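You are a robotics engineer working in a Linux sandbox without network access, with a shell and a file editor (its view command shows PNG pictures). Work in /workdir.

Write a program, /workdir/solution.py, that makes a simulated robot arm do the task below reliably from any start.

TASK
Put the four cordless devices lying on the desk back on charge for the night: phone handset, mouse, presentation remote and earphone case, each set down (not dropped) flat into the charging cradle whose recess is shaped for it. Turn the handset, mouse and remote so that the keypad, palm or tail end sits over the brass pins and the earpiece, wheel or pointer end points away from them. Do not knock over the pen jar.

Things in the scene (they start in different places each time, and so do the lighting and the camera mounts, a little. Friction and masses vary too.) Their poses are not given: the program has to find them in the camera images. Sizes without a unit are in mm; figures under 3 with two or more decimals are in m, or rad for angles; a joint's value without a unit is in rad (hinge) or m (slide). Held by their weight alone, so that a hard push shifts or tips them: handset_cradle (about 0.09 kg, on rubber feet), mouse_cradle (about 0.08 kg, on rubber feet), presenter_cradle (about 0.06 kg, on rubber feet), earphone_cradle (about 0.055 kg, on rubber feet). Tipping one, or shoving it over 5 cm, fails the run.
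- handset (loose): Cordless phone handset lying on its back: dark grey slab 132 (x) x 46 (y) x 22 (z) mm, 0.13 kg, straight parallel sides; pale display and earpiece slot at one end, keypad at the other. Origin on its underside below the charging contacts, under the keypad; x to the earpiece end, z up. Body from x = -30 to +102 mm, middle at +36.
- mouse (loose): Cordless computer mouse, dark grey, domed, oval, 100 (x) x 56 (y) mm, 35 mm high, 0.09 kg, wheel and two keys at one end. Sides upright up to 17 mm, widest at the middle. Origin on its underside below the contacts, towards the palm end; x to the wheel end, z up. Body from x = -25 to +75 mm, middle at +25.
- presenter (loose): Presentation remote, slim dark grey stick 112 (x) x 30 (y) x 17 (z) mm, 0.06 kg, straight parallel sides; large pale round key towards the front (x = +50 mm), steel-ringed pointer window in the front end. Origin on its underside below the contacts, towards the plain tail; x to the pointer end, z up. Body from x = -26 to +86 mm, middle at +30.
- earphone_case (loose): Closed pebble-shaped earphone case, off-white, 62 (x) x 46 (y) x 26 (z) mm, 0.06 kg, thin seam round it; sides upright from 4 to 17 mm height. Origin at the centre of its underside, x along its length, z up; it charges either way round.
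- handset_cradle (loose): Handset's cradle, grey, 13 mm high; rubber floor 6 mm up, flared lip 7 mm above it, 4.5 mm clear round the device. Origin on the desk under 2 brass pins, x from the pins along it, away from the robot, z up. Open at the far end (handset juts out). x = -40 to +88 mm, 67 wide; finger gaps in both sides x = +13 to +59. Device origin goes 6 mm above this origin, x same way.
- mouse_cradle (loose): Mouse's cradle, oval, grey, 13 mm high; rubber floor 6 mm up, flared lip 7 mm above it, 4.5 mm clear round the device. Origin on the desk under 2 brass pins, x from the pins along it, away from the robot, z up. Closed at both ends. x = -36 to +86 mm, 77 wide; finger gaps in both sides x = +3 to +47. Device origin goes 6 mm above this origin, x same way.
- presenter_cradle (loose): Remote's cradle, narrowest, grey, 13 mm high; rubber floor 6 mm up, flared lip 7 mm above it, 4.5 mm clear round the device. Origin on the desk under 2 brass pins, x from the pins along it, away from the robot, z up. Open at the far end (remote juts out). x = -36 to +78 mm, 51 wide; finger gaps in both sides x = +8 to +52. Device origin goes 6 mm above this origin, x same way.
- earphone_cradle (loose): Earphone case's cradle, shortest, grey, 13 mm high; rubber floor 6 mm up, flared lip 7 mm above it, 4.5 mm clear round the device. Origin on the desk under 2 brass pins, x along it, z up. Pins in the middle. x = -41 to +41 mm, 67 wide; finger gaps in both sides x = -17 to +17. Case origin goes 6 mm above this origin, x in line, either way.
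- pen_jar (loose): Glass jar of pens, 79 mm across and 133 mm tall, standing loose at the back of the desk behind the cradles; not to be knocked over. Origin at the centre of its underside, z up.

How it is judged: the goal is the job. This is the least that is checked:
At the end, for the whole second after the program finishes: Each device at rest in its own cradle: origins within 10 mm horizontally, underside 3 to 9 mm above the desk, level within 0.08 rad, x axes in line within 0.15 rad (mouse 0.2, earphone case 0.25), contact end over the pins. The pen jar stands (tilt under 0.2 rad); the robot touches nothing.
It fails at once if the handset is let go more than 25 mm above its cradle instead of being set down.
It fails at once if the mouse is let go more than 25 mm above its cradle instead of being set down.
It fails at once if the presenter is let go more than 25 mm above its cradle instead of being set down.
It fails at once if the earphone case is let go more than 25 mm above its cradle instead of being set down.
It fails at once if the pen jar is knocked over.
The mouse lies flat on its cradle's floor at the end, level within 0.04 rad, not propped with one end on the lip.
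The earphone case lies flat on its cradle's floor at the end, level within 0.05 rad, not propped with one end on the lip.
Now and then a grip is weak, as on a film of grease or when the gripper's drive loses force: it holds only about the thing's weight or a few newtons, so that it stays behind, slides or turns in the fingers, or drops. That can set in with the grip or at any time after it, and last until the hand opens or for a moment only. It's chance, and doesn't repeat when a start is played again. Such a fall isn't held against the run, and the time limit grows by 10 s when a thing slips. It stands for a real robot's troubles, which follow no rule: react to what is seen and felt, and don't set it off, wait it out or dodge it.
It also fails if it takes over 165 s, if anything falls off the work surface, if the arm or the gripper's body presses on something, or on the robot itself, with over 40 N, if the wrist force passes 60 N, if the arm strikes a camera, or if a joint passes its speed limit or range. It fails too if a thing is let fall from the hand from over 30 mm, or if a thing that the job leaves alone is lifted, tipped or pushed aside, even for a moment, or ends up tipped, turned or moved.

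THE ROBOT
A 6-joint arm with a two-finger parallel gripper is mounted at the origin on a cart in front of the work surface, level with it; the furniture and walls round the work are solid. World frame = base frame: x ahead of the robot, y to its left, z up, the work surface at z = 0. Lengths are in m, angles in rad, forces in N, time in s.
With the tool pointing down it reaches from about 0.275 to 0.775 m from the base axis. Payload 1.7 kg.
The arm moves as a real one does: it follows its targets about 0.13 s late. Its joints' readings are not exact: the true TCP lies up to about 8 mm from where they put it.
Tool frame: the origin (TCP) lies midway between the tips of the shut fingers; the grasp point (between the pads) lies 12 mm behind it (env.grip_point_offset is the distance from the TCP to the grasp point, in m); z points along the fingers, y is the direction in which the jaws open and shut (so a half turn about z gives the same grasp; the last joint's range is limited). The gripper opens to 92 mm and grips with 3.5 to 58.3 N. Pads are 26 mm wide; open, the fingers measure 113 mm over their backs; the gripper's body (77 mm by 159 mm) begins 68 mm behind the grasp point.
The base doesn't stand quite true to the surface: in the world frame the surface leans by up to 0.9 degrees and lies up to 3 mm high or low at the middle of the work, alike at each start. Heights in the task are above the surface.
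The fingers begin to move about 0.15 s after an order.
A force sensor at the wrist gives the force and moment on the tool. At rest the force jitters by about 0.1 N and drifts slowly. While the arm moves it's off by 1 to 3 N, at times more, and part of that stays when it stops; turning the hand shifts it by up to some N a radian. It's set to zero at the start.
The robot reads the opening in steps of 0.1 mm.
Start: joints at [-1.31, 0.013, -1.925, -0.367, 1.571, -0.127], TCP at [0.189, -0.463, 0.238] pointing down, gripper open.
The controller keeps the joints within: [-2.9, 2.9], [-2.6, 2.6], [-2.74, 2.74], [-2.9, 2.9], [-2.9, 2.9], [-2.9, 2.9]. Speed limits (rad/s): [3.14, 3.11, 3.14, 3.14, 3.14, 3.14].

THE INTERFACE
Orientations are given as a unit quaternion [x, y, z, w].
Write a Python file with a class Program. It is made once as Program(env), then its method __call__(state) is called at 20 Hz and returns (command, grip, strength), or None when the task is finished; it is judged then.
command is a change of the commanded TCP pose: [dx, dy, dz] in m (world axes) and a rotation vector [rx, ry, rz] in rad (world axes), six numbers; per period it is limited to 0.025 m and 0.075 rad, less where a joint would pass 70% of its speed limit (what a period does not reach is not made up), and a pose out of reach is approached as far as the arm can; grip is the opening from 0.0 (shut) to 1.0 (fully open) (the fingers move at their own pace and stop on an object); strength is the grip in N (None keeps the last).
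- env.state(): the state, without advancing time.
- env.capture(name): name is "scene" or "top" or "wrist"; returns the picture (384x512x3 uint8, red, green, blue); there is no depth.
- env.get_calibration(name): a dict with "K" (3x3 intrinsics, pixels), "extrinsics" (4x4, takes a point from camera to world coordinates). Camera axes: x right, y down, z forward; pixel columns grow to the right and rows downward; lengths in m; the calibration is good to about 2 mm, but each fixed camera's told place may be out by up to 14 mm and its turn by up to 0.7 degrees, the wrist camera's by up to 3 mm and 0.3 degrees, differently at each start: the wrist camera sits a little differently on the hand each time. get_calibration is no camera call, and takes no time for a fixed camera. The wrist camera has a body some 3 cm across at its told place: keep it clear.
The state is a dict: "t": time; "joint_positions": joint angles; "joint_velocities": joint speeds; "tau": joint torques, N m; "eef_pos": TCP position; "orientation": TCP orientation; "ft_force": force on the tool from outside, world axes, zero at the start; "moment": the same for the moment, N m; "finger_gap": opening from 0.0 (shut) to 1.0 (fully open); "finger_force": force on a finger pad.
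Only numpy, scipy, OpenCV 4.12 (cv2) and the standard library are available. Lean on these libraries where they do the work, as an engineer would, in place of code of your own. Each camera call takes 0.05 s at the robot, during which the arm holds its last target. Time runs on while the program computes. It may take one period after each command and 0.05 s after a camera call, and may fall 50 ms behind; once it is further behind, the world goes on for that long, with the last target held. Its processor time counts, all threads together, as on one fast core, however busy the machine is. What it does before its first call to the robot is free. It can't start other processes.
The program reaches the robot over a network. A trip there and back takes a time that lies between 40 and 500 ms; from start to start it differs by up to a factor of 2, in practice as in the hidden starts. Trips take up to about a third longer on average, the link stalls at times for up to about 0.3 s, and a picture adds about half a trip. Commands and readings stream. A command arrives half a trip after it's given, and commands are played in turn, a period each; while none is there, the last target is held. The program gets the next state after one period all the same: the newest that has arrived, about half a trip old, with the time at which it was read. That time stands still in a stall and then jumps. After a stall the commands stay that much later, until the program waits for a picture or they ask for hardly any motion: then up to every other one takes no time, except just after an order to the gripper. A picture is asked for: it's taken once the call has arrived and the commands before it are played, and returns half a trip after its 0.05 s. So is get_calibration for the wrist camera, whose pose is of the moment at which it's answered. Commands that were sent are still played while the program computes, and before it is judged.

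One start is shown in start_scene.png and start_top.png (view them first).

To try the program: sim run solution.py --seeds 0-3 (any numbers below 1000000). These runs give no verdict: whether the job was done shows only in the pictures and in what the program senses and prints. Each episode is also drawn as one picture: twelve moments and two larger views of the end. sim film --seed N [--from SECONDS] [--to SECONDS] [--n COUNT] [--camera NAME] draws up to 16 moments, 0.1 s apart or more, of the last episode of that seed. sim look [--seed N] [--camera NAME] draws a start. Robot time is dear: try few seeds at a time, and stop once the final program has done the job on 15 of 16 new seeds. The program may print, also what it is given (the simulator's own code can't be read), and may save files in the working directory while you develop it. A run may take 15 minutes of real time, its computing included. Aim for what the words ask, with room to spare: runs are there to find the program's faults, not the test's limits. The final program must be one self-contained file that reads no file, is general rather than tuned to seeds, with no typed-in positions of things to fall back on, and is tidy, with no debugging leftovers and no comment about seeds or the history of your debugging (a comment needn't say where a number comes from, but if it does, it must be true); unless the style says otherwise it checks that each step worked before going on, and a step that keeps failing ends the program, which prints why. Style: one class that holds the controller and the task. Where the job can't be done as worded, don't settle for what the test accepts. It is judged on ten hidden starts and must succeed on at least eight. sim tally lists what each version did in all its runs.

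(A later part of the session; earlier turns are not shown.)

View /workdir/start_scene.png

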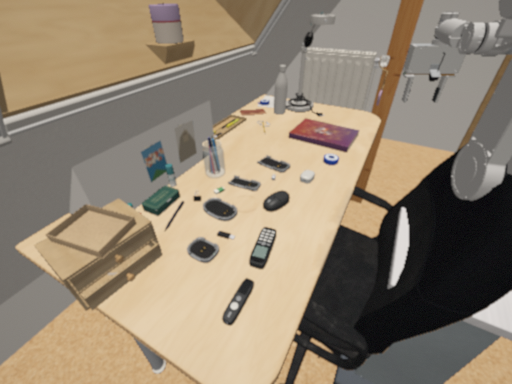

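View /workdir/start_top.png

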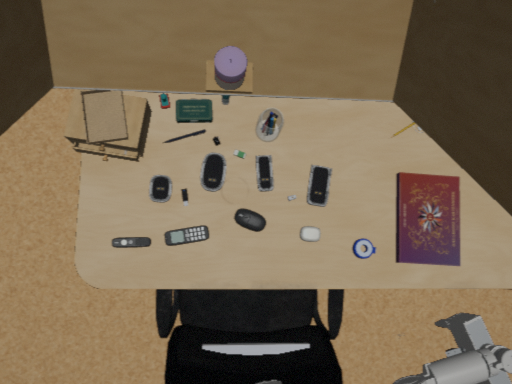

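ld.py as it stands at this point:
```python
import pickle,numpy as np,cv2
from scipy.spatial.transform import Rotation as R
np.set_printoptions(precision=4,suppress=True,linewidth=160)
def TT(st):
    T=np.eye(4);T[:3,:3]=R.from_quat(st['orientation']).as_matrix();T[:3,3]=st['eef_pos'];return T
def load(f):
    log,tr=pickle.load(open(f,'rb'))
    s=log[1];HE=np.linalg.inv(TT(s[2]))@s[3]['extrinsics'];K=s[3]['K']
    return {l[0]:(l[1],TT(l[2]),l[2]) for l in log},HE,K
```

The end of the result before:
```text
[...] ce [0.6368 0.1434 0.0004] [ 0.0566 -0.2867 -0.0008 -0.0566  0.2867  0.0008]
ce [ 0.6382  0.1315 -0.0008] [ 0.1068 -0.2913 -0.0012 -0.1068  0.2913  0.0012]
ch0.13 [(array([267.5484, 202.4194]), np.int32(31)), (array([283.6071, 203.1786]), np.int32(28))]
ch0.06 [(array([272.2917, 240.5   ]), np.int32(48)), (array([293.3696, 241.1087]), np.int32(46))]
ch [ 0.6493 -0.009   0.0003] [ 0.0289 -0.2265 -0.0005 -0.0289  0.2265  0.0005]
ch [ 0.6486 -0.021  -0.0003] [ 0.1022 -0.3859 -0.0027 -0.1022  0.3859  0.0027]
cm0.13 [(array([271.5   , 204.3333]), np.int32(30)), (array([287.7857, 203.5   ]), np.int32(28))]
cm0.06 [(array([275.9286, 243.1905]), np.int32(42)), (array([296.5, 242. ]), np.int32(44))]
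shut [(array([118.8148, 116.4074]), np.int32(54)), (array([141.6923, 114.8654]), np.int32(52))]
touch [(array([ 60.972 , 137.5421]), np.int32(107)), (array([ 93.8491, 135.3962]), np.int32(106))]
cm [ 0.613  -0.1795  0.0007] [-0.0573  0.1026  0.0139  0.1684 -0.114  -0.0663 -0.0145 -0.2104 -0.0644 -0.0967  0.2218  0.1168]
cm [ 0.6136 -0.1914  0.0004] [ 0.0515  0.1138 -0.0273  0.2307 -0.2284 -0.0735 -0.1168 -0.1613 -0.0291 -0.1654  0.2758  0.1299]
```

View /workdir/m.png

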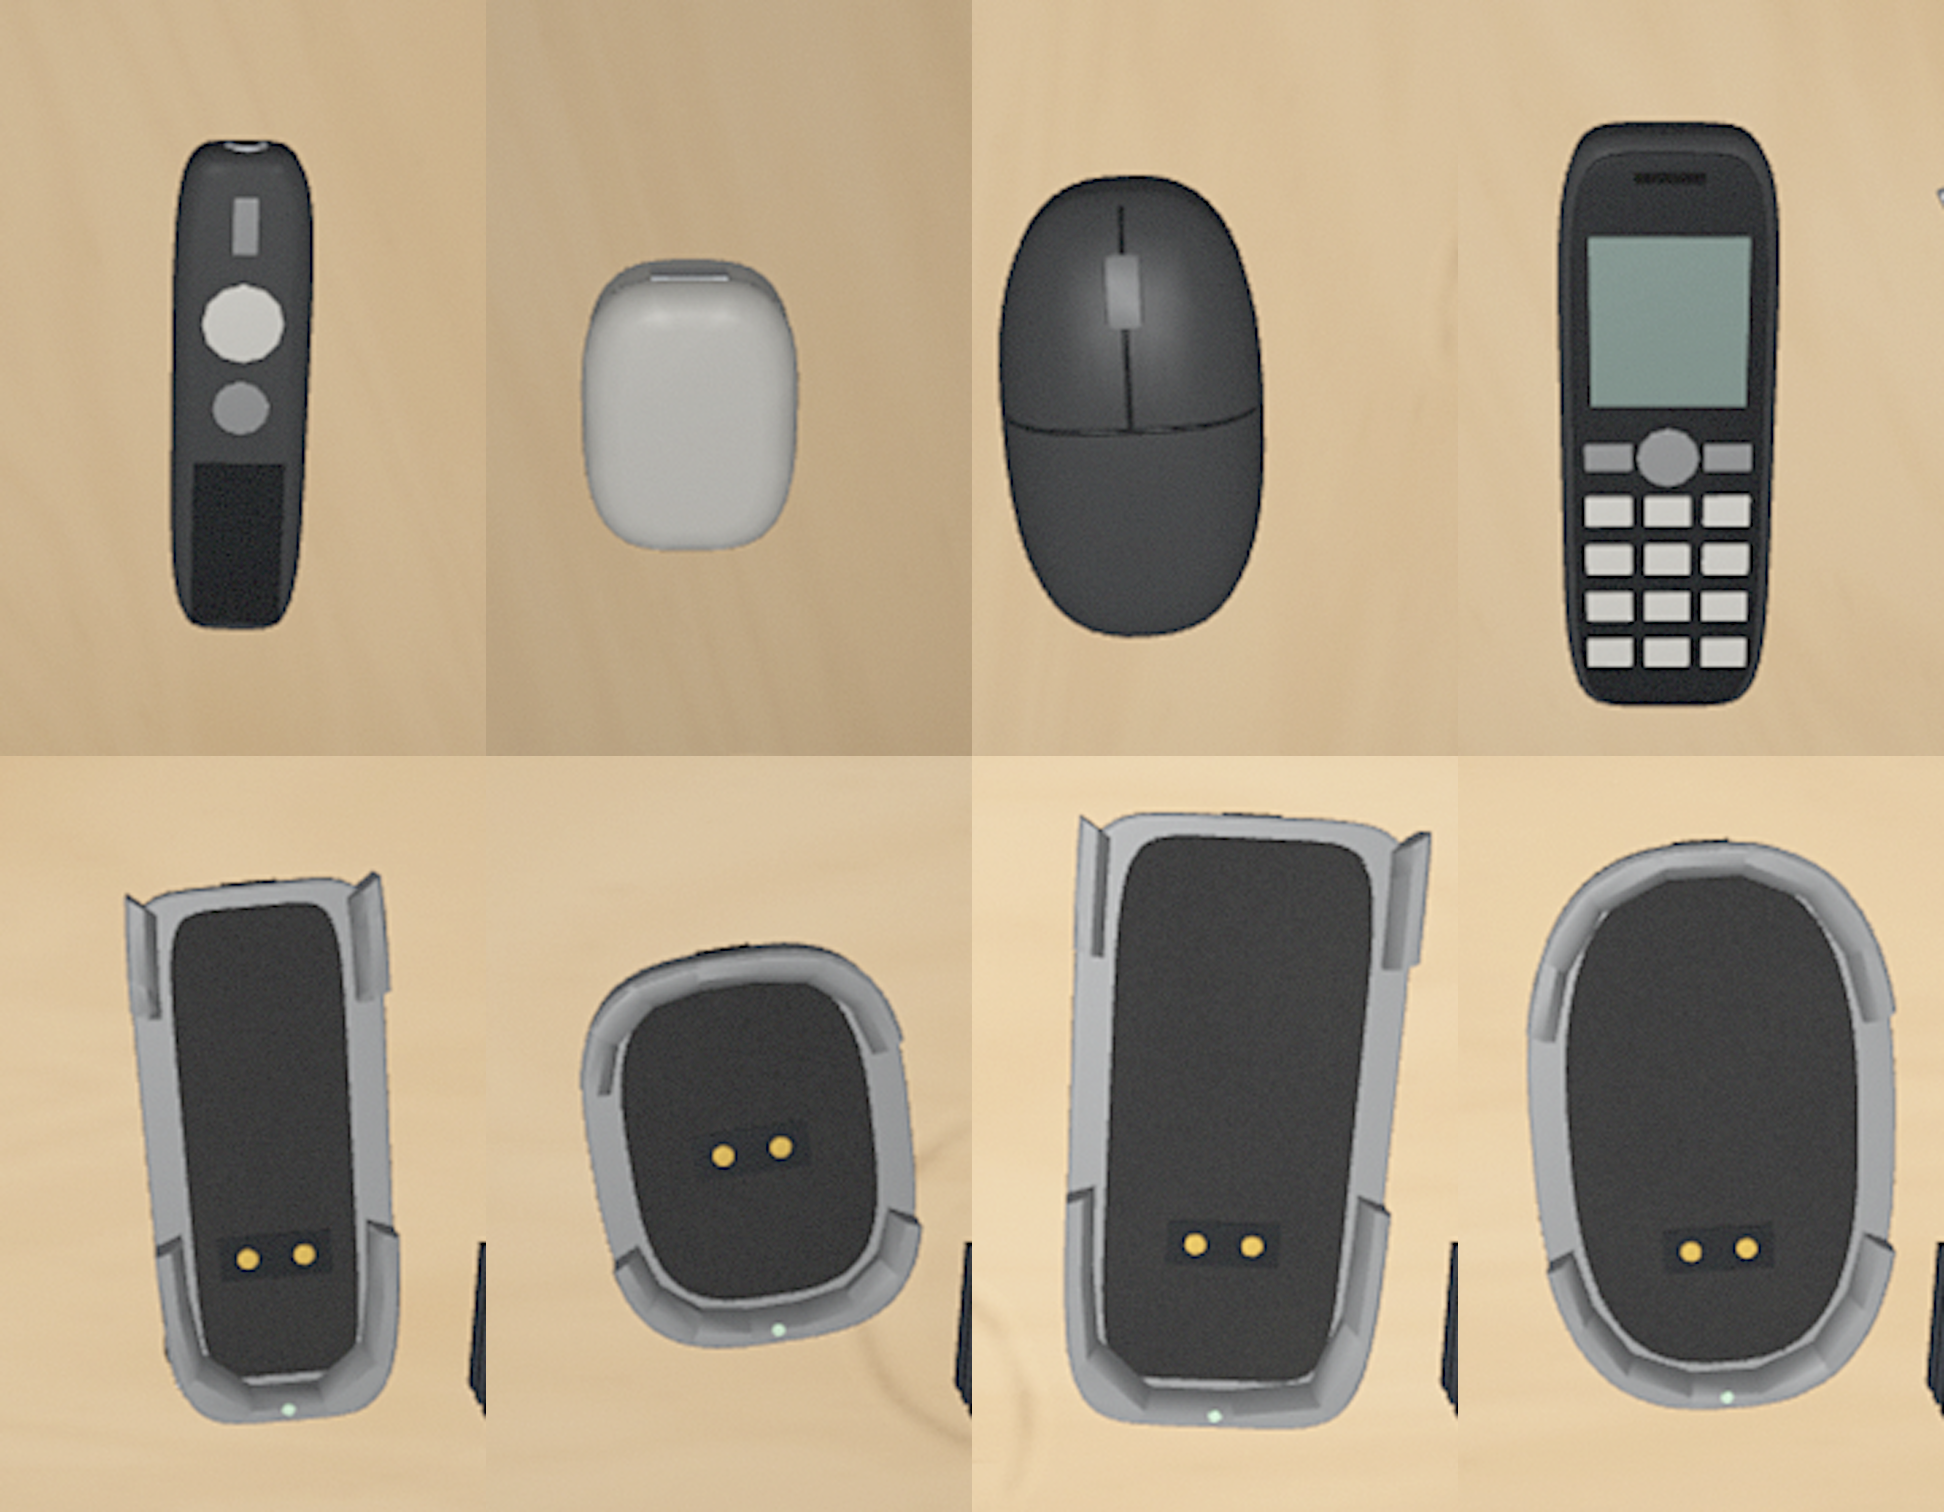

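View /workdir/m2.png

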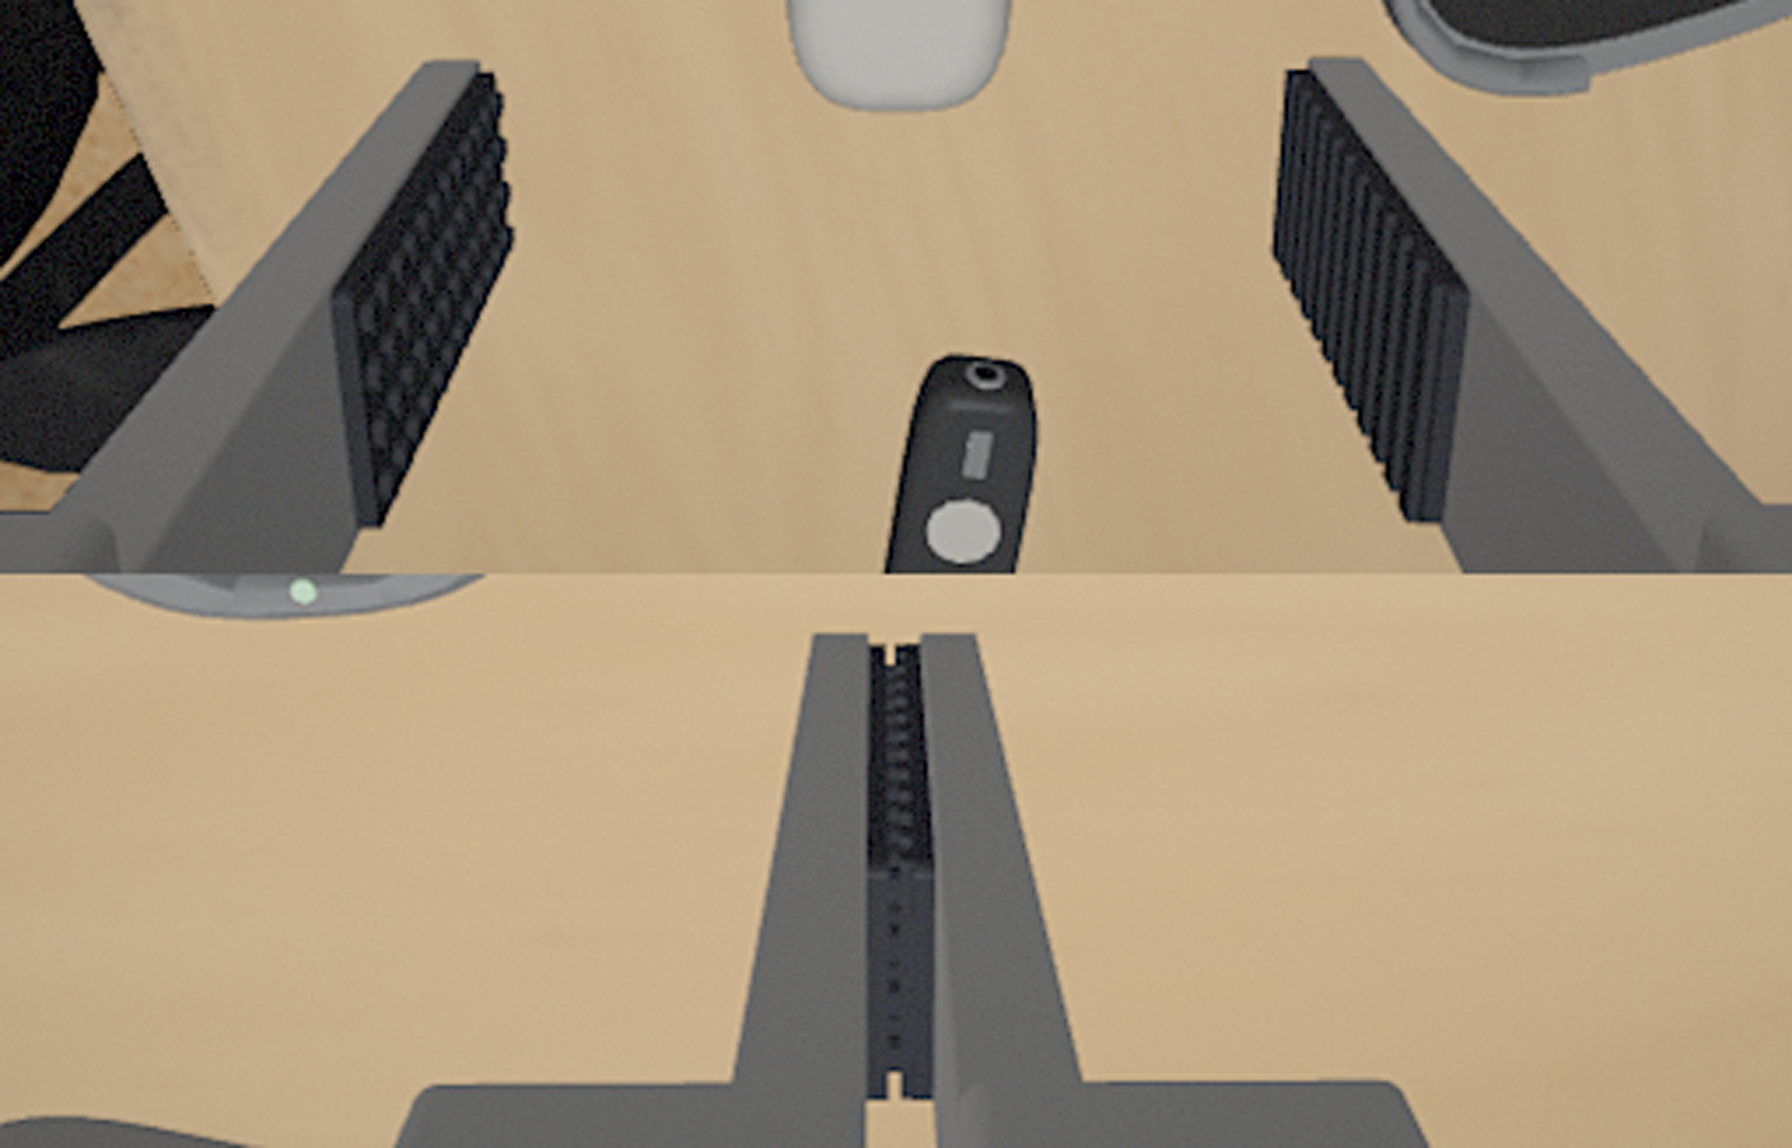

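```bash
cd /workdir; cp base.txt probe2.py; cat >> probe2.py <<'E'
    def run(s):
        s.log.append(('top',s.env.capture('top'),s.st,s.env.get_calibration('top'),None))
        st=s.env.state(); s.log.append(('start',s.log[0][1],st,s.env.get_calibration('wrist'),None))
        yield from s.move([.55,-.05,.16],0,v=.4)
        yield from s.snap('open')
import time,os
OUT='d/p2_%d.pkl'%len([f for f in os.listdir('d') if f.startswith('p2_')])
OUT='d/p2_%d.pkl'%(time.time_ns()%10**12)
E
sim run probe2.py --seeds 1-10 | grep -v drawn | cut -c1-150; python3 -c "
from ld import *
import glob
a=[];b=[]
for f in sorted(glob.glob('d/p2_*')):
    V,HE,K=load(f);print(HE[:3,3]*1000,R.from_matrix(HE[:3,:3]).as_euler('ZYX',degrees=True),K[0,0],K[:2,2]);a.append(V['open'][0][...,::-1]);b.append(V['top'][0][80:300,40:470,::-1])
a+=a[:2];b+=b[:2]
cv2.imwrite('m.png',np.vstack([np.hstack(a[i:i+4]) for i in (0,4,8)]))
cv2.imwrite('m2.png',np.vstack([np.hstack(b[i:i+4]) for i in (0,4,8)]))
"
```

View /workdir/m.png

View /workdir/m2.png

```text
seed 1: ran (5.2 s)
  peaks (forces smoothed over 0.04 s; joint_speed as a share of its limit): {'wrist_N': 0.61, 'joint_speed': 0.28}
  printed:
    open 3.77 [-0.     -0.0005  0.0007] [-0.2064  0.2911 -1.8818 -0.6037  1.5708 -0.2059] [ 0.1099  0.6337 -0.2367] 92.03902545138132 0.0
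seed 2: ran (5.08 s)
  peaks (forces smoothed over 0.04 s; joint_speed as a share of its limit): {'wrist_N': 0.56, 'joint_speed': 0.28}
  printed:
    open 3.66 [-0.     -0.0006  0.0007] [-0.2064  0.291  -1.8818 -0.6038  1.5708 -0.2059] [ 0.0185 -0.0579  0.0409] 92.03902545138132 0.0
seed 3: ran (5.72 s)
  peaks (forces smoothed over 0.04 s; joint_speed as a share of its limit): {'wrist_N': 0.56, 'joint_speed': 0.28}
  printed:
    open 4.21 [-0.     -0.0005  0.0007] [-0.2064  0.291  -1.8819 -0.6038  1.5708 -0.2059] [-0.2629  0.0069 -0.1374] 92.03902545138132 0.0
seed 4: ran (5.09 s)
  peaks (forces smoothed over 0.04 s; joint_speed as a share of its limit): {'wrist_N': 1.24, 'joint_speed': 0.27}
  printed:
    open 3.66 [-0.     -0.0006  0.0006] [-0.2064  0.2912 -1.8819 -0.6037  1.5708 -0.2059] [ 0.4842  0.0071 -0.01  ] 92.03902545138132 0.0
seed 5: ran (5.87 s)
  peaks (forces smoothed over 0.04 s; joint_speed as a share of its limit): {'wrist_N': 1.36, 'joint_speed': 0.28}
  printed:
    open 4.33 [ 0.     -0.0005  0.0006] [-0.2063  0.2913 -1.8817 -0.6037  1.5708 -0.2058] [-0.2988 -0.4493  0.0467] 92.03902545138132 0.0
seed 6: ran (5.1 s)
  peaks (forces smoothed over 0.04 s; joint_speed as a share of its limit): {'wrist_N': 1.05, 'joint_speed': 0.28}
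  printed:
    open 3.64 [-0.     -0.0006  0.0011] [-0.2064  0.29   -1.8823 -0.604   1.5708 -0.2059] [-0.5888 -0.179   0.0689] 92.03902545138132 0.0
seed 7: ran (5.4 s)
  peaks (forces smoothed over 0.04 s; joint_speed as a share of its limit): {'wrist_N': 1.14, 'joint_speed': 0.28}
  printed:
    open 3.96 [ 0.0001 -0.0006  0.0007] [-0.2064  0.2913 -1.8817 -0.6041  1.5708 -0.2058] [-0.4558 -0.1366 -0.035 ] 92.03902545138132 0.0
seed 8: ran (5.29 s)
  peaks (forces smoothed over 0.04 s; joint_speed as a share of its limit): {'wrist_N': 2.04, 'joint_speed': 0.28}
  printed:
    open 3.87 [-0.     -0.0007  0.001 ] [-0.2067  0.2904 -1.8821 -0.6039  1.5708 -0.2059] [ 0.6943 -0.0482  0.0762] 92.03902545138132 0.0
seed 9: ran (5.38 s)
  peaks (forces smoothed over 0.04 s; joint_speed as a share of its limit): {'wrist_N': 0.55, 'joint_speed': 0.28}
  printed:
    open 3.93 [-0.     -0.0006  0.0006] [-0.2065  0.2913 -1.8818 -0.6038  1.5708 -0.2059] [-0.0517  0.0516 -0.2446] 92.03902545138132 0.0
seed 10: ran (5.11 s)
  peaks (forces smoothed over 0.04 s; joint_speed as a share of its limit): {'wrist_N': 0.79, 'joint_speed': 0.28}
  printed:
    open 3.6 [ 0.     -0.0006  0.0009] [-0.2064  0.2906 -1.882  -0.604   1.5708 -0.2058] [-0.0014 -0.1719 -0.0208] 92.03902545138132 0.0
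10 run
[  77.8782   -0.8184 -162.3094] [ 90.0109   0.0192 -16.1732] 419.8358051041088 [251.9481 188.1269]
[  77.8782   -0.8172 -162.325 ] [ 90.0112   0.0207 -16.1702] 419.8358051041088 [251.9481 188.1269]
[  77.8791   -0.8387 -162.3002] [ 90.0098   0.0186 -16.1735] 419.8358051041088 [251.9481 188.1269]
[  77.868    -0.8083 -162.2965] [ 90.0136   0.0214 -16.1743] 419.8358051041088 [251.9481 188.1269]
[  77.8807   -0.7902 -162.315 ] [ 90.0143   0.0207 -16.1716] 419.8358051041088 [251.9481 188.1269]
[  77.8815   -0.8305 -162.3028] [ 90.0102   0.0188 -16.1722] 419.8358051041088 [251.9481 188.1269]
[  77.8808   -0.8428 -162.2954] [ 90.0089   0.0179 -16.1742] 419.8358051041088 [251.9481 188.1269]
[  77.8777   -0.8233 -162.2988] [ 90.0119   0.0205 -16.176 ] 419.8358051041088 [251.9481 188.1269]
[  77.8839   -0.8438 -162.2936] [ 90.0071   0.02   -16.1757] 419.8358051041088 [251.9481 188.1269]
[  77.8798   -0.8478 -162.3139] [ 90.0064   0.0204 -16.1723] 419.8358051041088 [251.9481 188.1269]
```

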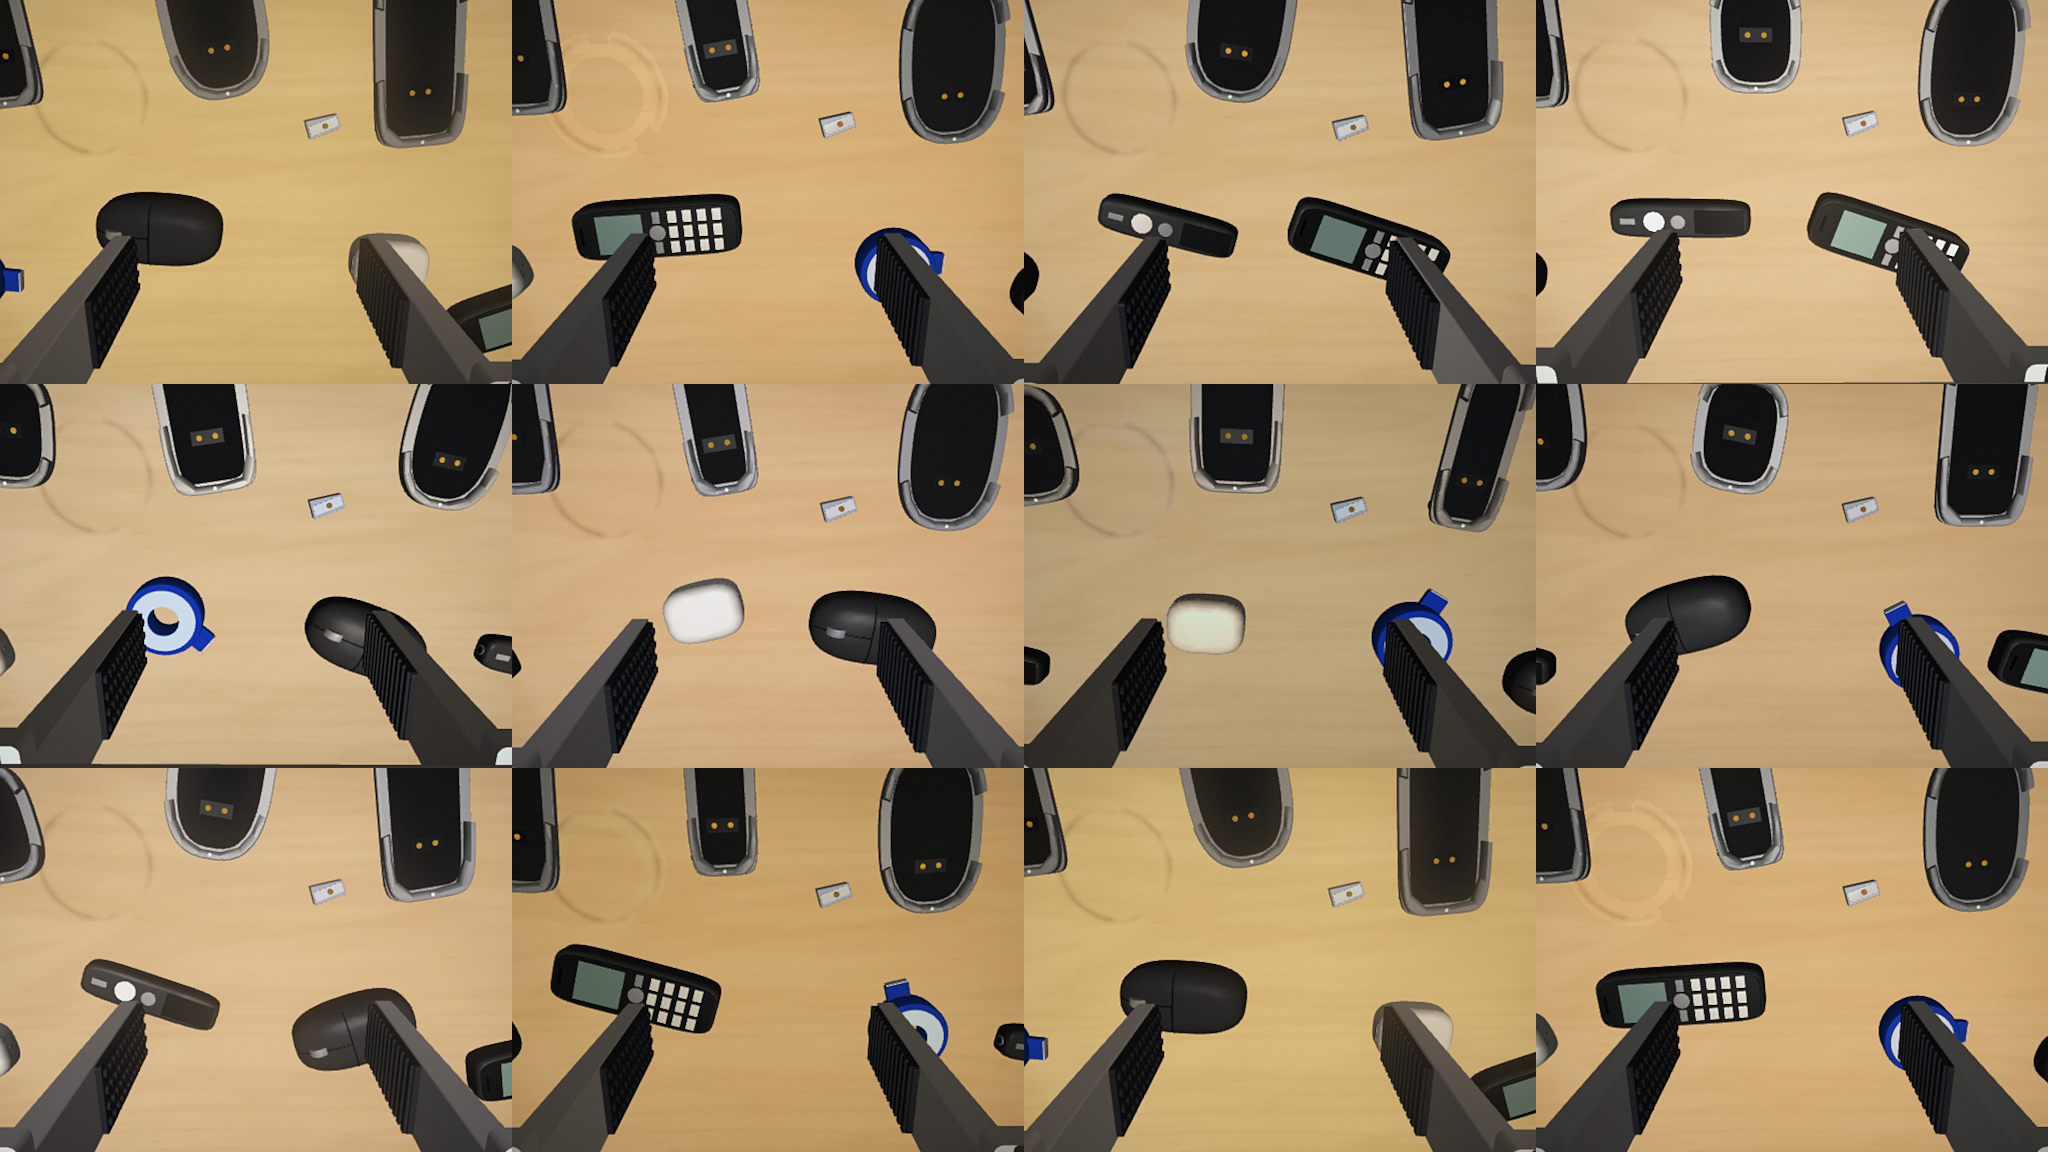

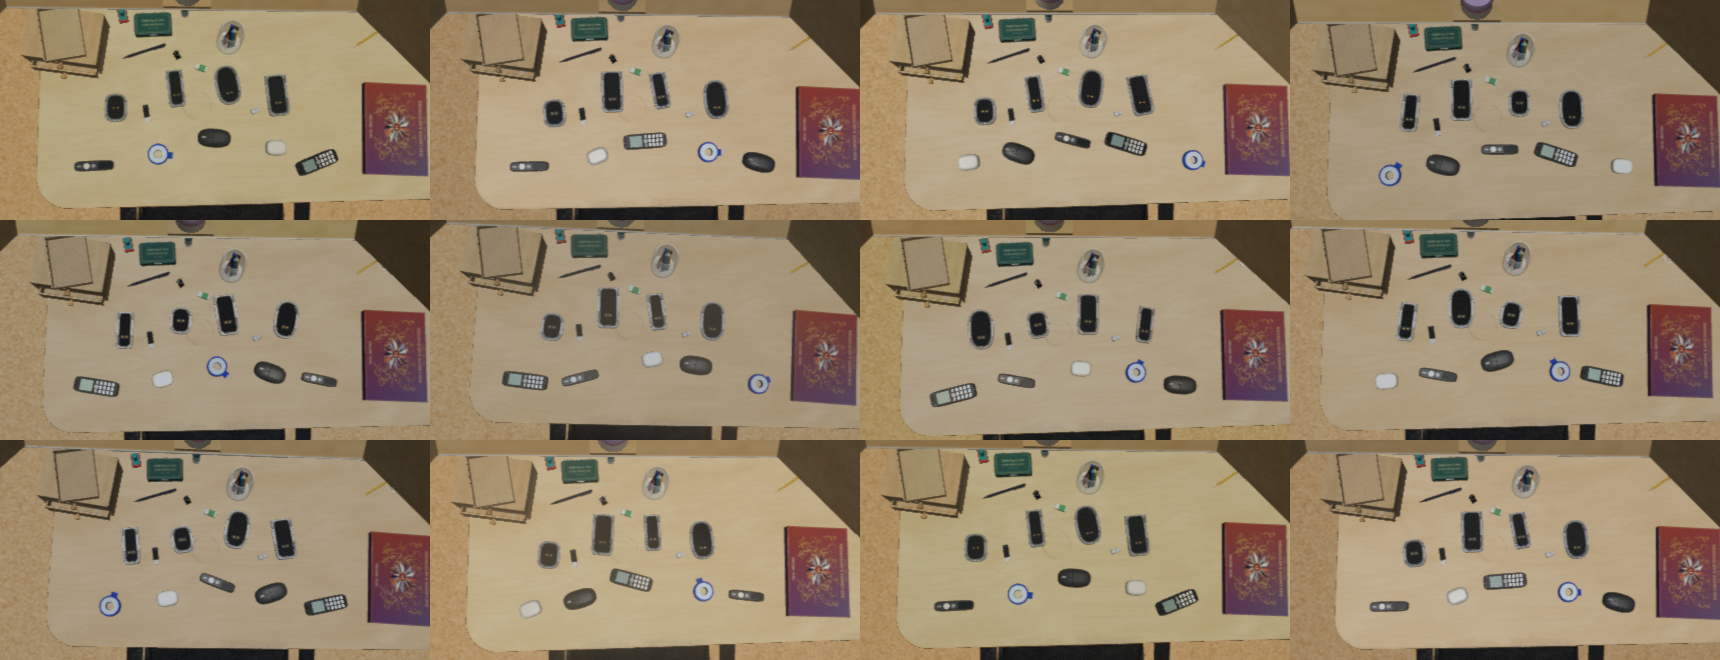

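```bash
cd /workdir; python3 -c "
from ld import *
V,HE,K=load('d/p1.pkl')
def rect(tag,z,cx,cy,w=80,h=150,s=6):
    im,T,_=V[tag];E=HE
    X,Y=np.meshgrid(cx+(h/2-np.arange(h*s)/s),cy+(np.arange(w*s)/s-w/2),indexing='ij')
    P=np.stack([X/1e3,Y/1e3,0*X+T[2,3]-z/1e3],-1);Pc=(P-E[:3,3])@E[:3,:3];uv=Pc@K.T;uv=(uv[...,:2]/uv[...,2:]).astype('f')
    o=cv2.remap(im,uv[...,0],uv[...,1],cv2.INTER_CUBIC)[...,::-1];o=(255*(o/255.)**.6).astype('uint8').copy()
    for x in range(-70,71,10): cv2.putText(o,str(x),(0,int((h/2-x)*s)+4),0,.4,(0,0,255));cv2.line(o,(25,int((h/2-x)*s)),(w*s,int((h/2-x)*s)),(0,0,255),1)
    for y in range(-30,31,10): cv2.line(o,(int((w/2+y)*s),0),(int((w/2+y)*s),h*s),(0,255,0),1)
    return o
a=[rect('pres0.07',17-6,-8,9),rect('ear0.07',17-6,-8,2),rect('mouse0.07',30-6,-4,-7),rect('hand0.07',22-6,-8,3)]
b=[rect('cp0.06',0,2,20),rect('ce0.06',0,3,20),rect('ch0.06',0,8,19),rect('cm0.06',0,6,19)]
cv2.imwrite('m.png',np.vstack([np.hstack(a),np.hstack(b)]))
import glob
for f in sorted(glob.glob('d/p2_*'))[:0]: pass
"
```

View /workdir/m.png

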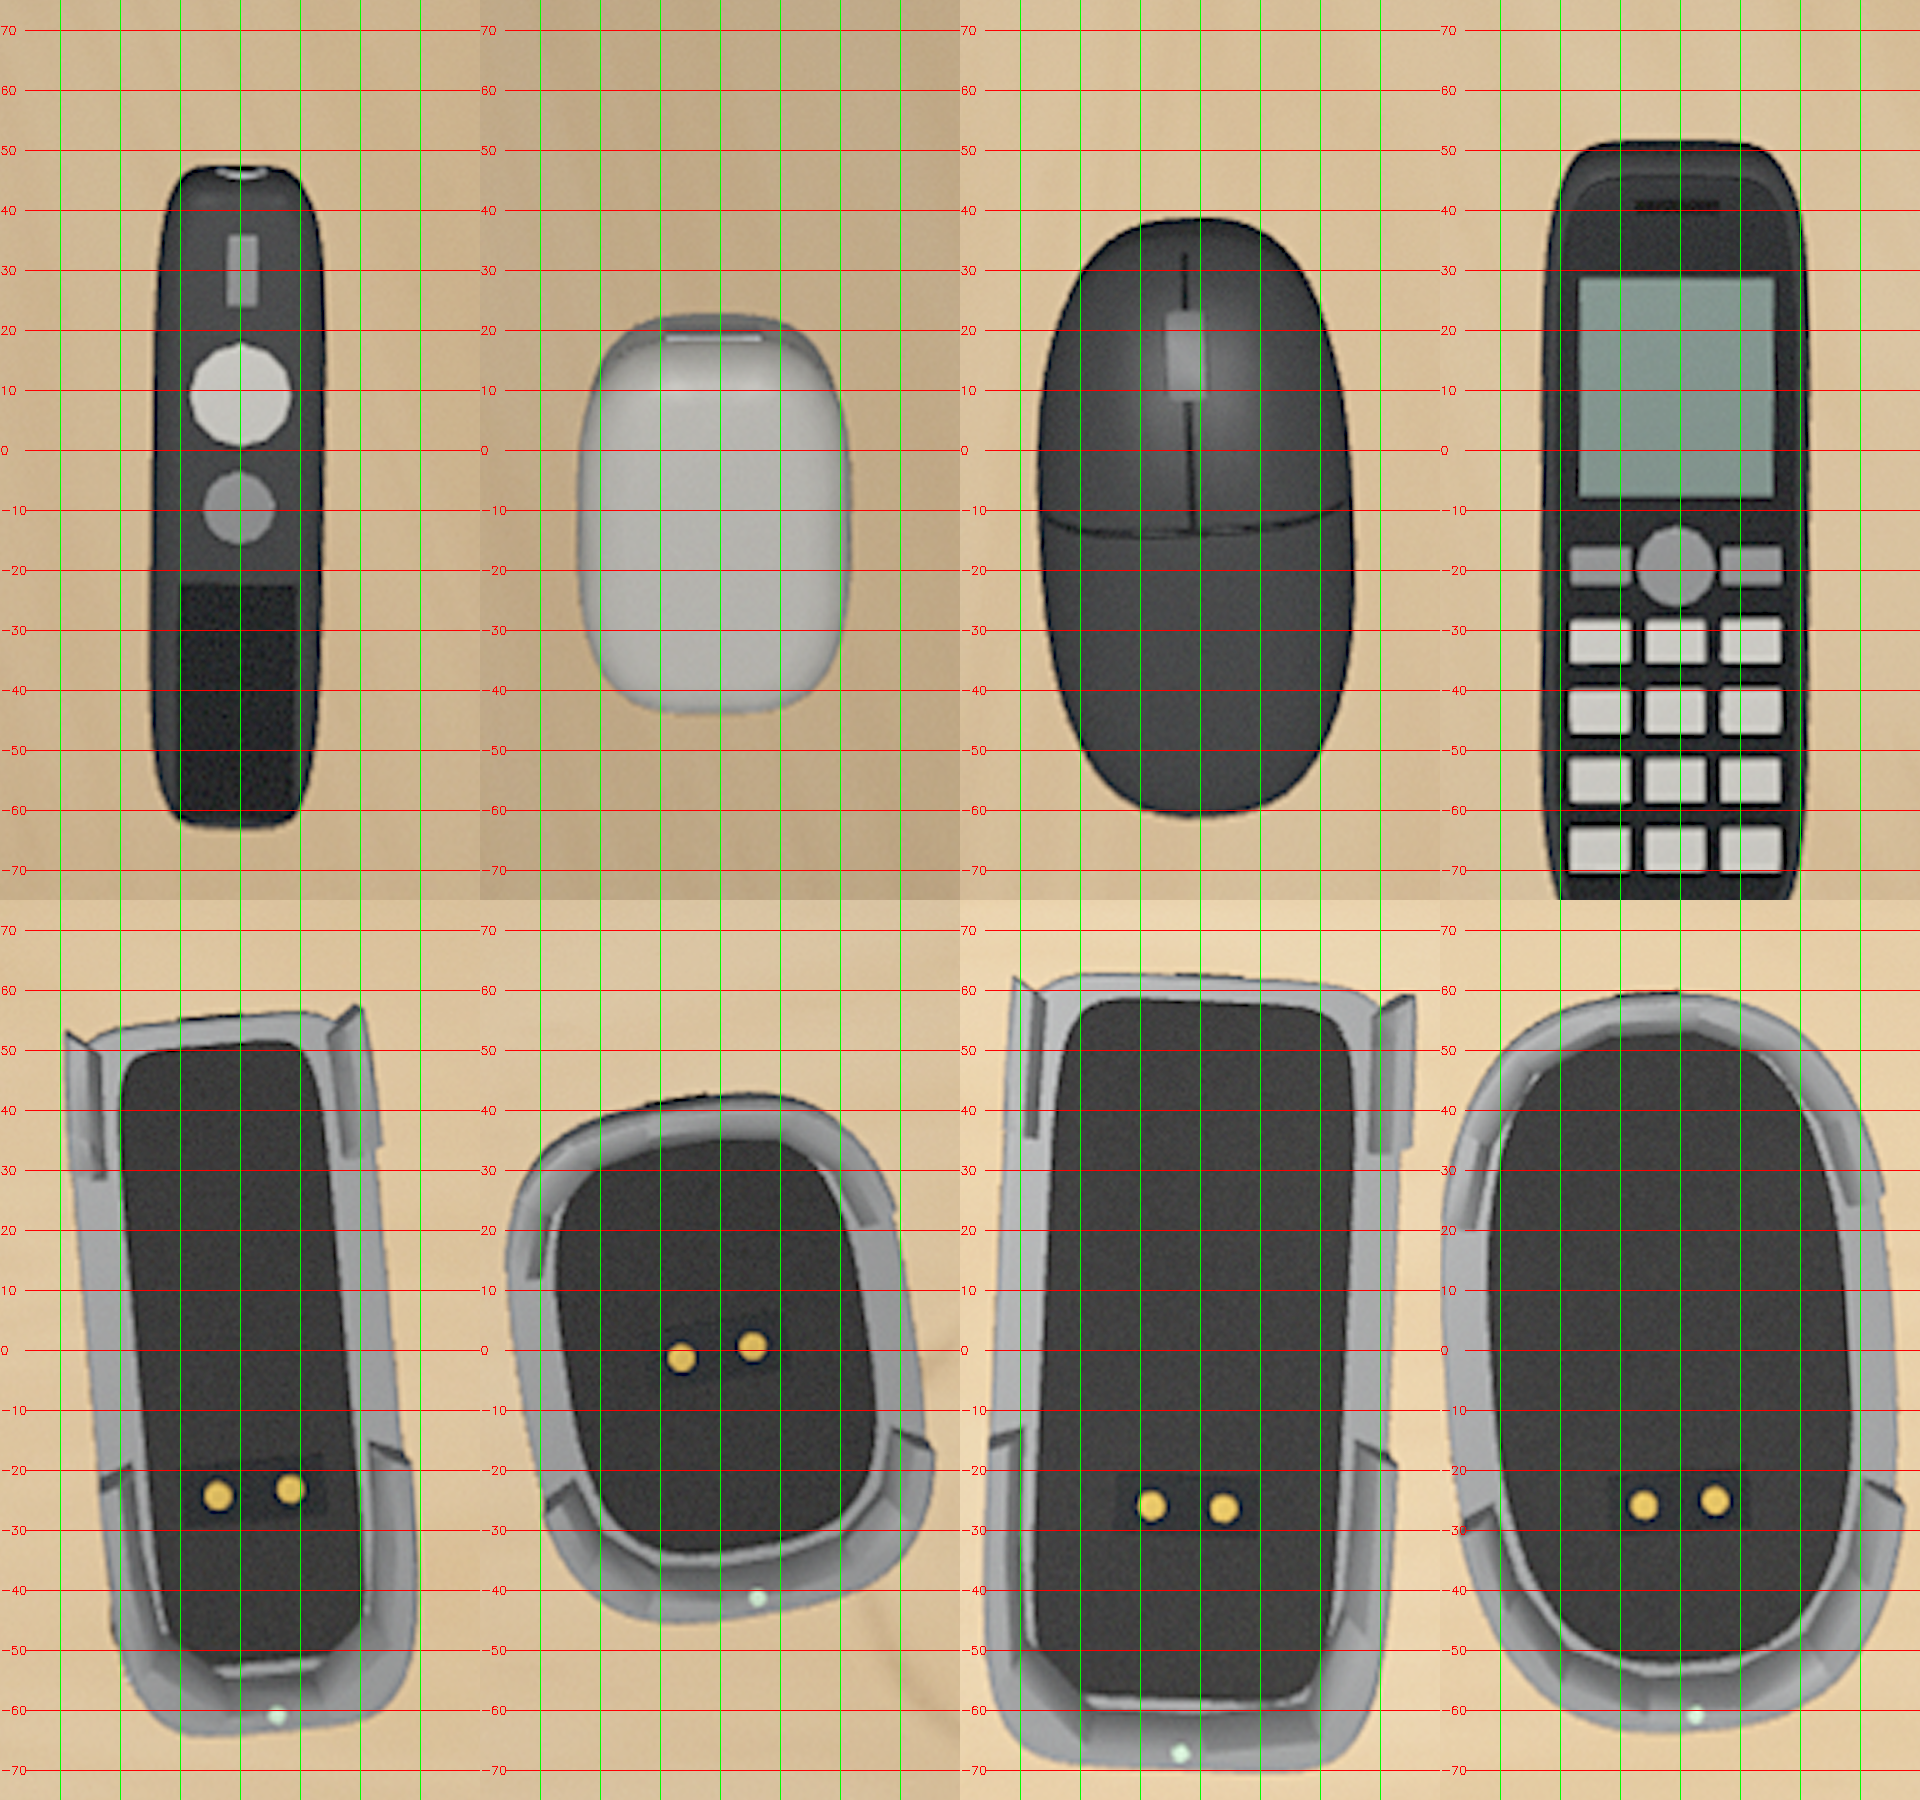

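```bash
cd /workdir; python3 -c "
from ld import *
log,tr=pickle.load(open('d/p1.pkl','rb'))
ts={l[0]:l[2]['t'] for l in log}
for st,p,g in tr:
    if 22.2<st['t']<26.2 or 38.8<st['t']<42.3: print(round(st['t'],2),p,st['eef_pos'],np.abs(st['joint_velocities']).max().round(3))
print(ts)
"
```

```text
22.35 [0.615 0.322 0.13 ] [0.5492 0.2983 0.1291] 0.25
22.4 [0.615 0.322 0.13 ] [0.5497 0.2989 0.1294] 0.145
22.45 [0.615 0.322 0.13 ] [0.5504 0.2994 0.1297] 0.14
22.5 [0.615 0.322 0.13 ] [0.5526 0.3003 0.1299] 0.342
22.55 [0.615 0.322 0.13 ] [0.5573 0.3023 0.1304] 0.508
22.6 [0.615 0.322 0.13 ] [0.5626 0.3045 0.1308] 0.432
22.64 [0.615 0.322 0.13 ] [0.5666 0.3062 0.1308] 0.518
22.69 [0.615 0.322 0.13 ] [0.5728 0.3088 0.1304] 0.779
23.89 [0.615  0.322  0.1279] [0.6151 0.3218 0.1304] 0.001
23.91 [0.615  0.322  0.1218] [0.615  0.3217 0.1303] 0.002
23.96 [0.615  0.322  0.1125] [0.6151 0.3217 0.1304] 0.006
24.01 [0.615  0.322  0.1011] [0.615  0.3217 0.1304] 0.005
24.06 [0.615  0.322  0.0889] [0.615  0.3217 0.1304] 0.002
24.06 [0.615  0.322  0.0775] [0.615  0.3217 0.1304] 0.002
24.06 [0.615  0.322  0.0682] [0.615  0.3217 0.1304] 0.002
24.06 [0.615  0.322  0.0621] [0.615  0.3217 0.1304] 0.002
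24.31 [0.615 0.322 0.06 ] [0.615  0.3217 0.1304] 0.002
24.36 [0.615 0.322 0.06 ] [0.6151 0.3217 0.1304] 0.002
24.41 [0.615 0.322 0.06 ] [0.6151 0.3217 0.1304] 0.001
24.48 [0.615 0.322 0.06 ] [0.615  0.3217 0.1304] 0.001
24.5 [0.615 0.322 0.06 ] [0.615  0.3217 0.1304] 0.002
24.58 [0.615 0.322 0.06 ] [0.6151 0.3217 0.1304] 0.002
24.62 [0.615 0.322 0.06 ] [0.6152 0.3218 0.1305] 0.075
24.68 [0.615 0.322 0.06 ] [0.6167 0.3224 0.1306] 0.313
24.73 [0.615 0.322 0.06 ] [0.6183 0.3231 0.1271] 0.418
25.43 [0.6151 0.3212 0.0603] [0.6158 0.3221 0.0623] 0.007
25.48 [0.6154 0.3189 0.0613] [0.6157 0.322  0.0622] 0.005
25.52 [0.6158 0.3152 0.0629] [0.6156 0.322  0.0621] 0.003
25.52 [0.6165 0.31   0.0651] [0.6156 0.322  0.0621] 0.003
25.56 [0.6172 0.3035 0.0679] [0.6156 0.3219 0.062 ] 0.003
25.61 [0.6182 0.2958 0.0711] [0.6155 0.322  0.0618] 0.009
25.66 [0.6192 0.2871 0.0748] [0.6154 0.3219 0.0615] 0.008
25.77 [0.6204 0.2775 0.0789] [0.6152 0.3218 0.0609] 0.005
25.78 [0.6217 0.2671 0.0833] [0.6152 0.3218 0.0608] 0.005
25.78 [0.623  0.2563 0.0879] [0.6152 0.3218 0.0608] 0.005
25.78 [0.6243 0.2451 0.0926] [0.6152 0.3218 0.0608] 0.005
25.96 [0.6257 0.2339 0.0974] [0.6151 0.3217 0.0606] 0.014
26.01 [0.627  0.2227 0.1021] [0.615  0.3209 0.0601] 0.041
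26.06 [0.6283 0.2119 0.1067] [0.6147 0.319  0.059 ] 0.086
26.12 [0.6296 0.2015 0.1111] [0.6147 0.3142 0.059 ] 0.154
26.18 [0.6308 0.1919 0.1152] [0.6152 0.3093 0.061 ] 0.188
38.81 [ 0.56 -0.25  0.06] [ 0.6204 -0.1774  0.0564] 0.329
38.81 [ 0.56 -0.25  0.06] [ 0.6204 -0.1774  0.0564] 0.329
38.92 [ 0.56 -0.25  0.06] [ 0.6048 -0.196   0.0572] 0.392
38.98 [ 0.56 -0.25  0.06] [ 0.5971 -0.2052  0.0576] 0.387
39.02 [ 0.56 -0.25  0.06] [ 0.5892 -0.2144  0.0578] 0.372
39.08 [ 0.56 -0.25  0.06] [ 0.5816 -0.2232  0.0578] 0.352
39.1 [ 0.56 -0.25  0.06] [ 0.578  -0.2274  0.0578] 0.337
39.12 [ 0.56 -0.25  0.06] [ 0.5746 -0.2312  0.0578] 0.301
39.9 [ 0.56   -0.25    0.0586] [ 0.5602 -0.2498  0.0604] 0.003
39.95 [ 0.56   -0.25    0.0546] [ 0.5602 -0.2499  0.0604] 0.005
40.0 [ 0.56   -0.25    0.0485] [ 0.5601 -0.2501  0.0604] 0.004
40.08 [ 0.56  -0.25   0.041] [ 0.5601 -0.2502  0.0605] 0.002
40.13 [ 0.56  -0.25   0.033] [ 0.56   -0.2503  0.0604] 0.002
40.18 [ 0.56   -0.25    0.0255] [ 0.56   -0.2503  0.0604] 0.002
40.23 [ 0.56   -0.25    0.0194] [ 0.56   -0.2503  0.0604] 0.001
40.27 [ 0.56   -0.25    0.0154] [ 0.56   -0.2503  0.0605] 0.002
40.33 [ 0.56  -0.25   0.014] [ 0.56   -0.2503  0.0605] 0.001
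40.37 [ 0.56  -0.25   0.014] [ 0.56   -0.2503  0.0604] 0.001
40.41 [ 0.56  -0.25   0.014] [ 0.56   -0.2503  0.0605] 0.001
40.46 [ 0.56  -0.25   0.014] [ 0.56   -0.2503  0.0605] 0.001
40.51 [ 0.56  -0.25   0.014] [ 0.5602 -0.2503  0.0606] 0.038
40.57 [ 0.56  -0.25   0.014] [ 0.5609 -0.2508  0.0611] 0.147
40.62 [ 0.56  -0.25   0.014] [ 0.5619 -0.2513  0.06  ] 0.244
40.67 [ 0.56  -0.25   0.014] [ 0.5624 -0.2517  0.0556] 0.31
40.72 [ 0.56  -0.25   0.014] [ 0.5622 -0.2515  0.0482] 0.376
40.78 [ 0.56  -0.25   0.014] [ 0.5612 -0.251   0.0363] 0.394
40.83 [ 0.56  -0.25   0.014] [ 0.5605 -0.2506  0.0279] 0.347
40.88 [ 0.56  -0.25   0.014] [ 0.5598 -0.2501  0.0209] 0.263
40.91 [ 0.56  -0.25   0.014] [ 0.5594 -0.2499  0.0182] 0.211
40.94 [ 0.56  -0.25   0.014] [ 0.559  -0.2497  0.0155] 0.135
40.99 [ 0.56  -0.25   0.014] [ 0.5588 -0.2496  0.0136] 0.047
41.04 [ 0.56  -0.25   0.014] [ 0.5589 -0.2497  0.0135] 0.03
41.09 [ 0.56   -0.25    0.0139] [ 0.5592 -0.2498  0.0138] 0.012
41.12 [ 0.56   -0.25    0.0137] [ 0.5592 -0.2498  0.0138] 0.006
41.17 [ 0.56   -0.25    0.0135] [ 0.5593 -0.2498  0.0138] 0.001
41.22 [ 0.56   -0.25    0.0134] [ 0.5593 -0.2498  0.0138] 0.002
41.27 [ 0.56   -0.25    0.0132] [ 0.5593 -0.2499  0.0139] 0.003
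41.31 [ 0.56   -0.25    0.0131] [ 0.5594 -0.2499  0.0139] 0.008
41.36 [ 0.56   -0.25    0.0129] [ 0.5596 -0.25    0.0141] 0.01
41.41 [ 0.56   -0.25    0.0128] [ 0.5598 -0.2501  0.0143] 0.006
41.45 [ 0.56   -0.25    0.0126] [ 0.5598 -0.2501  0.0144] 0.003
41.5 [ 0.56   -0.25    0.0125] [ 0.5599 -0.2502  0.0144] 0.003
41.55 [ 0.56   -0.25    0.0123] [ 0.56   -0.2502  0.0145] 0.003
41.6 [ 0.56   -0.25    0.0122] [ 0.56   -0.2502  0.0145] 0.002
41.73 [ 0.56  -0.25   0.012] [ 0.5602 -0.2503  0.0147] 0.007
41.78 [ 0.56   -0.25    0.0119] [ 0.5603 -0.2504  0.0148] 0.007
41.82 [ 0.56   -0.25    0.0117] [ 0.5603 -0.2504  0.0149] 0.007
41.87 [ 0.56   -0.25    0.0116] [ 0.5604 -0.2505  0.0149] 0.008
41.92 [ 0.56   -0.25    0.0114] [ 0.5605 -0.2505  0.0148] 0.012
41.97 [ 0.56   -0.25    0.0113] [ 0.5604 -0.2505  0.0145] 0.015
41.99 [ 0.56   -0.25    0.0111] [ 0.5604 -0.2504  0.0143] 0.014
42.02 [ 0.56  -0.25   0.011] [ 0.5603 -0.2504  0.014 ] 0.013
42.08 [ 0.56   -0.25    0.0108] [ 0.5602 -0.2503  0.0136] 0.014
42.12 [ 0.56   -0.25    0.0107] [ 0.5601 -0.2503  0.0133] 0.012
42.23 [ 0.56   -0.25    0.0105] [ 0.56   -0.2502  0.0128] 0.009
42.27 [ 0.56   -0.25    0.0104] [ 0.56   -0.2502  0.0126] 0.01
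{'top': 0.0, 'start': 1.55, 'pres0.13': 6.5167, 'pres0.07': 8.5, 'ear0.13': 10.6333, 'ear0.07': 12.2083, 'mouse0.13': 14.625, 'mouse0.07': 16.0583, 'hand0.13': 18.2583, 'hand0.07': 20.2333, 'cp0.13': 23.35, 'cp0.06': 25.3833, 'ce0.13': 27.75, 'ce0.06': 29.325, 'ch0.13': 31.3583, 'ch0.06': 32.9667, 'cm0.13': 35.275, 'cm0.06': 37.3833, 'scene': 36.6083, 'shut': 39.85, 'touch': 51.4}
```

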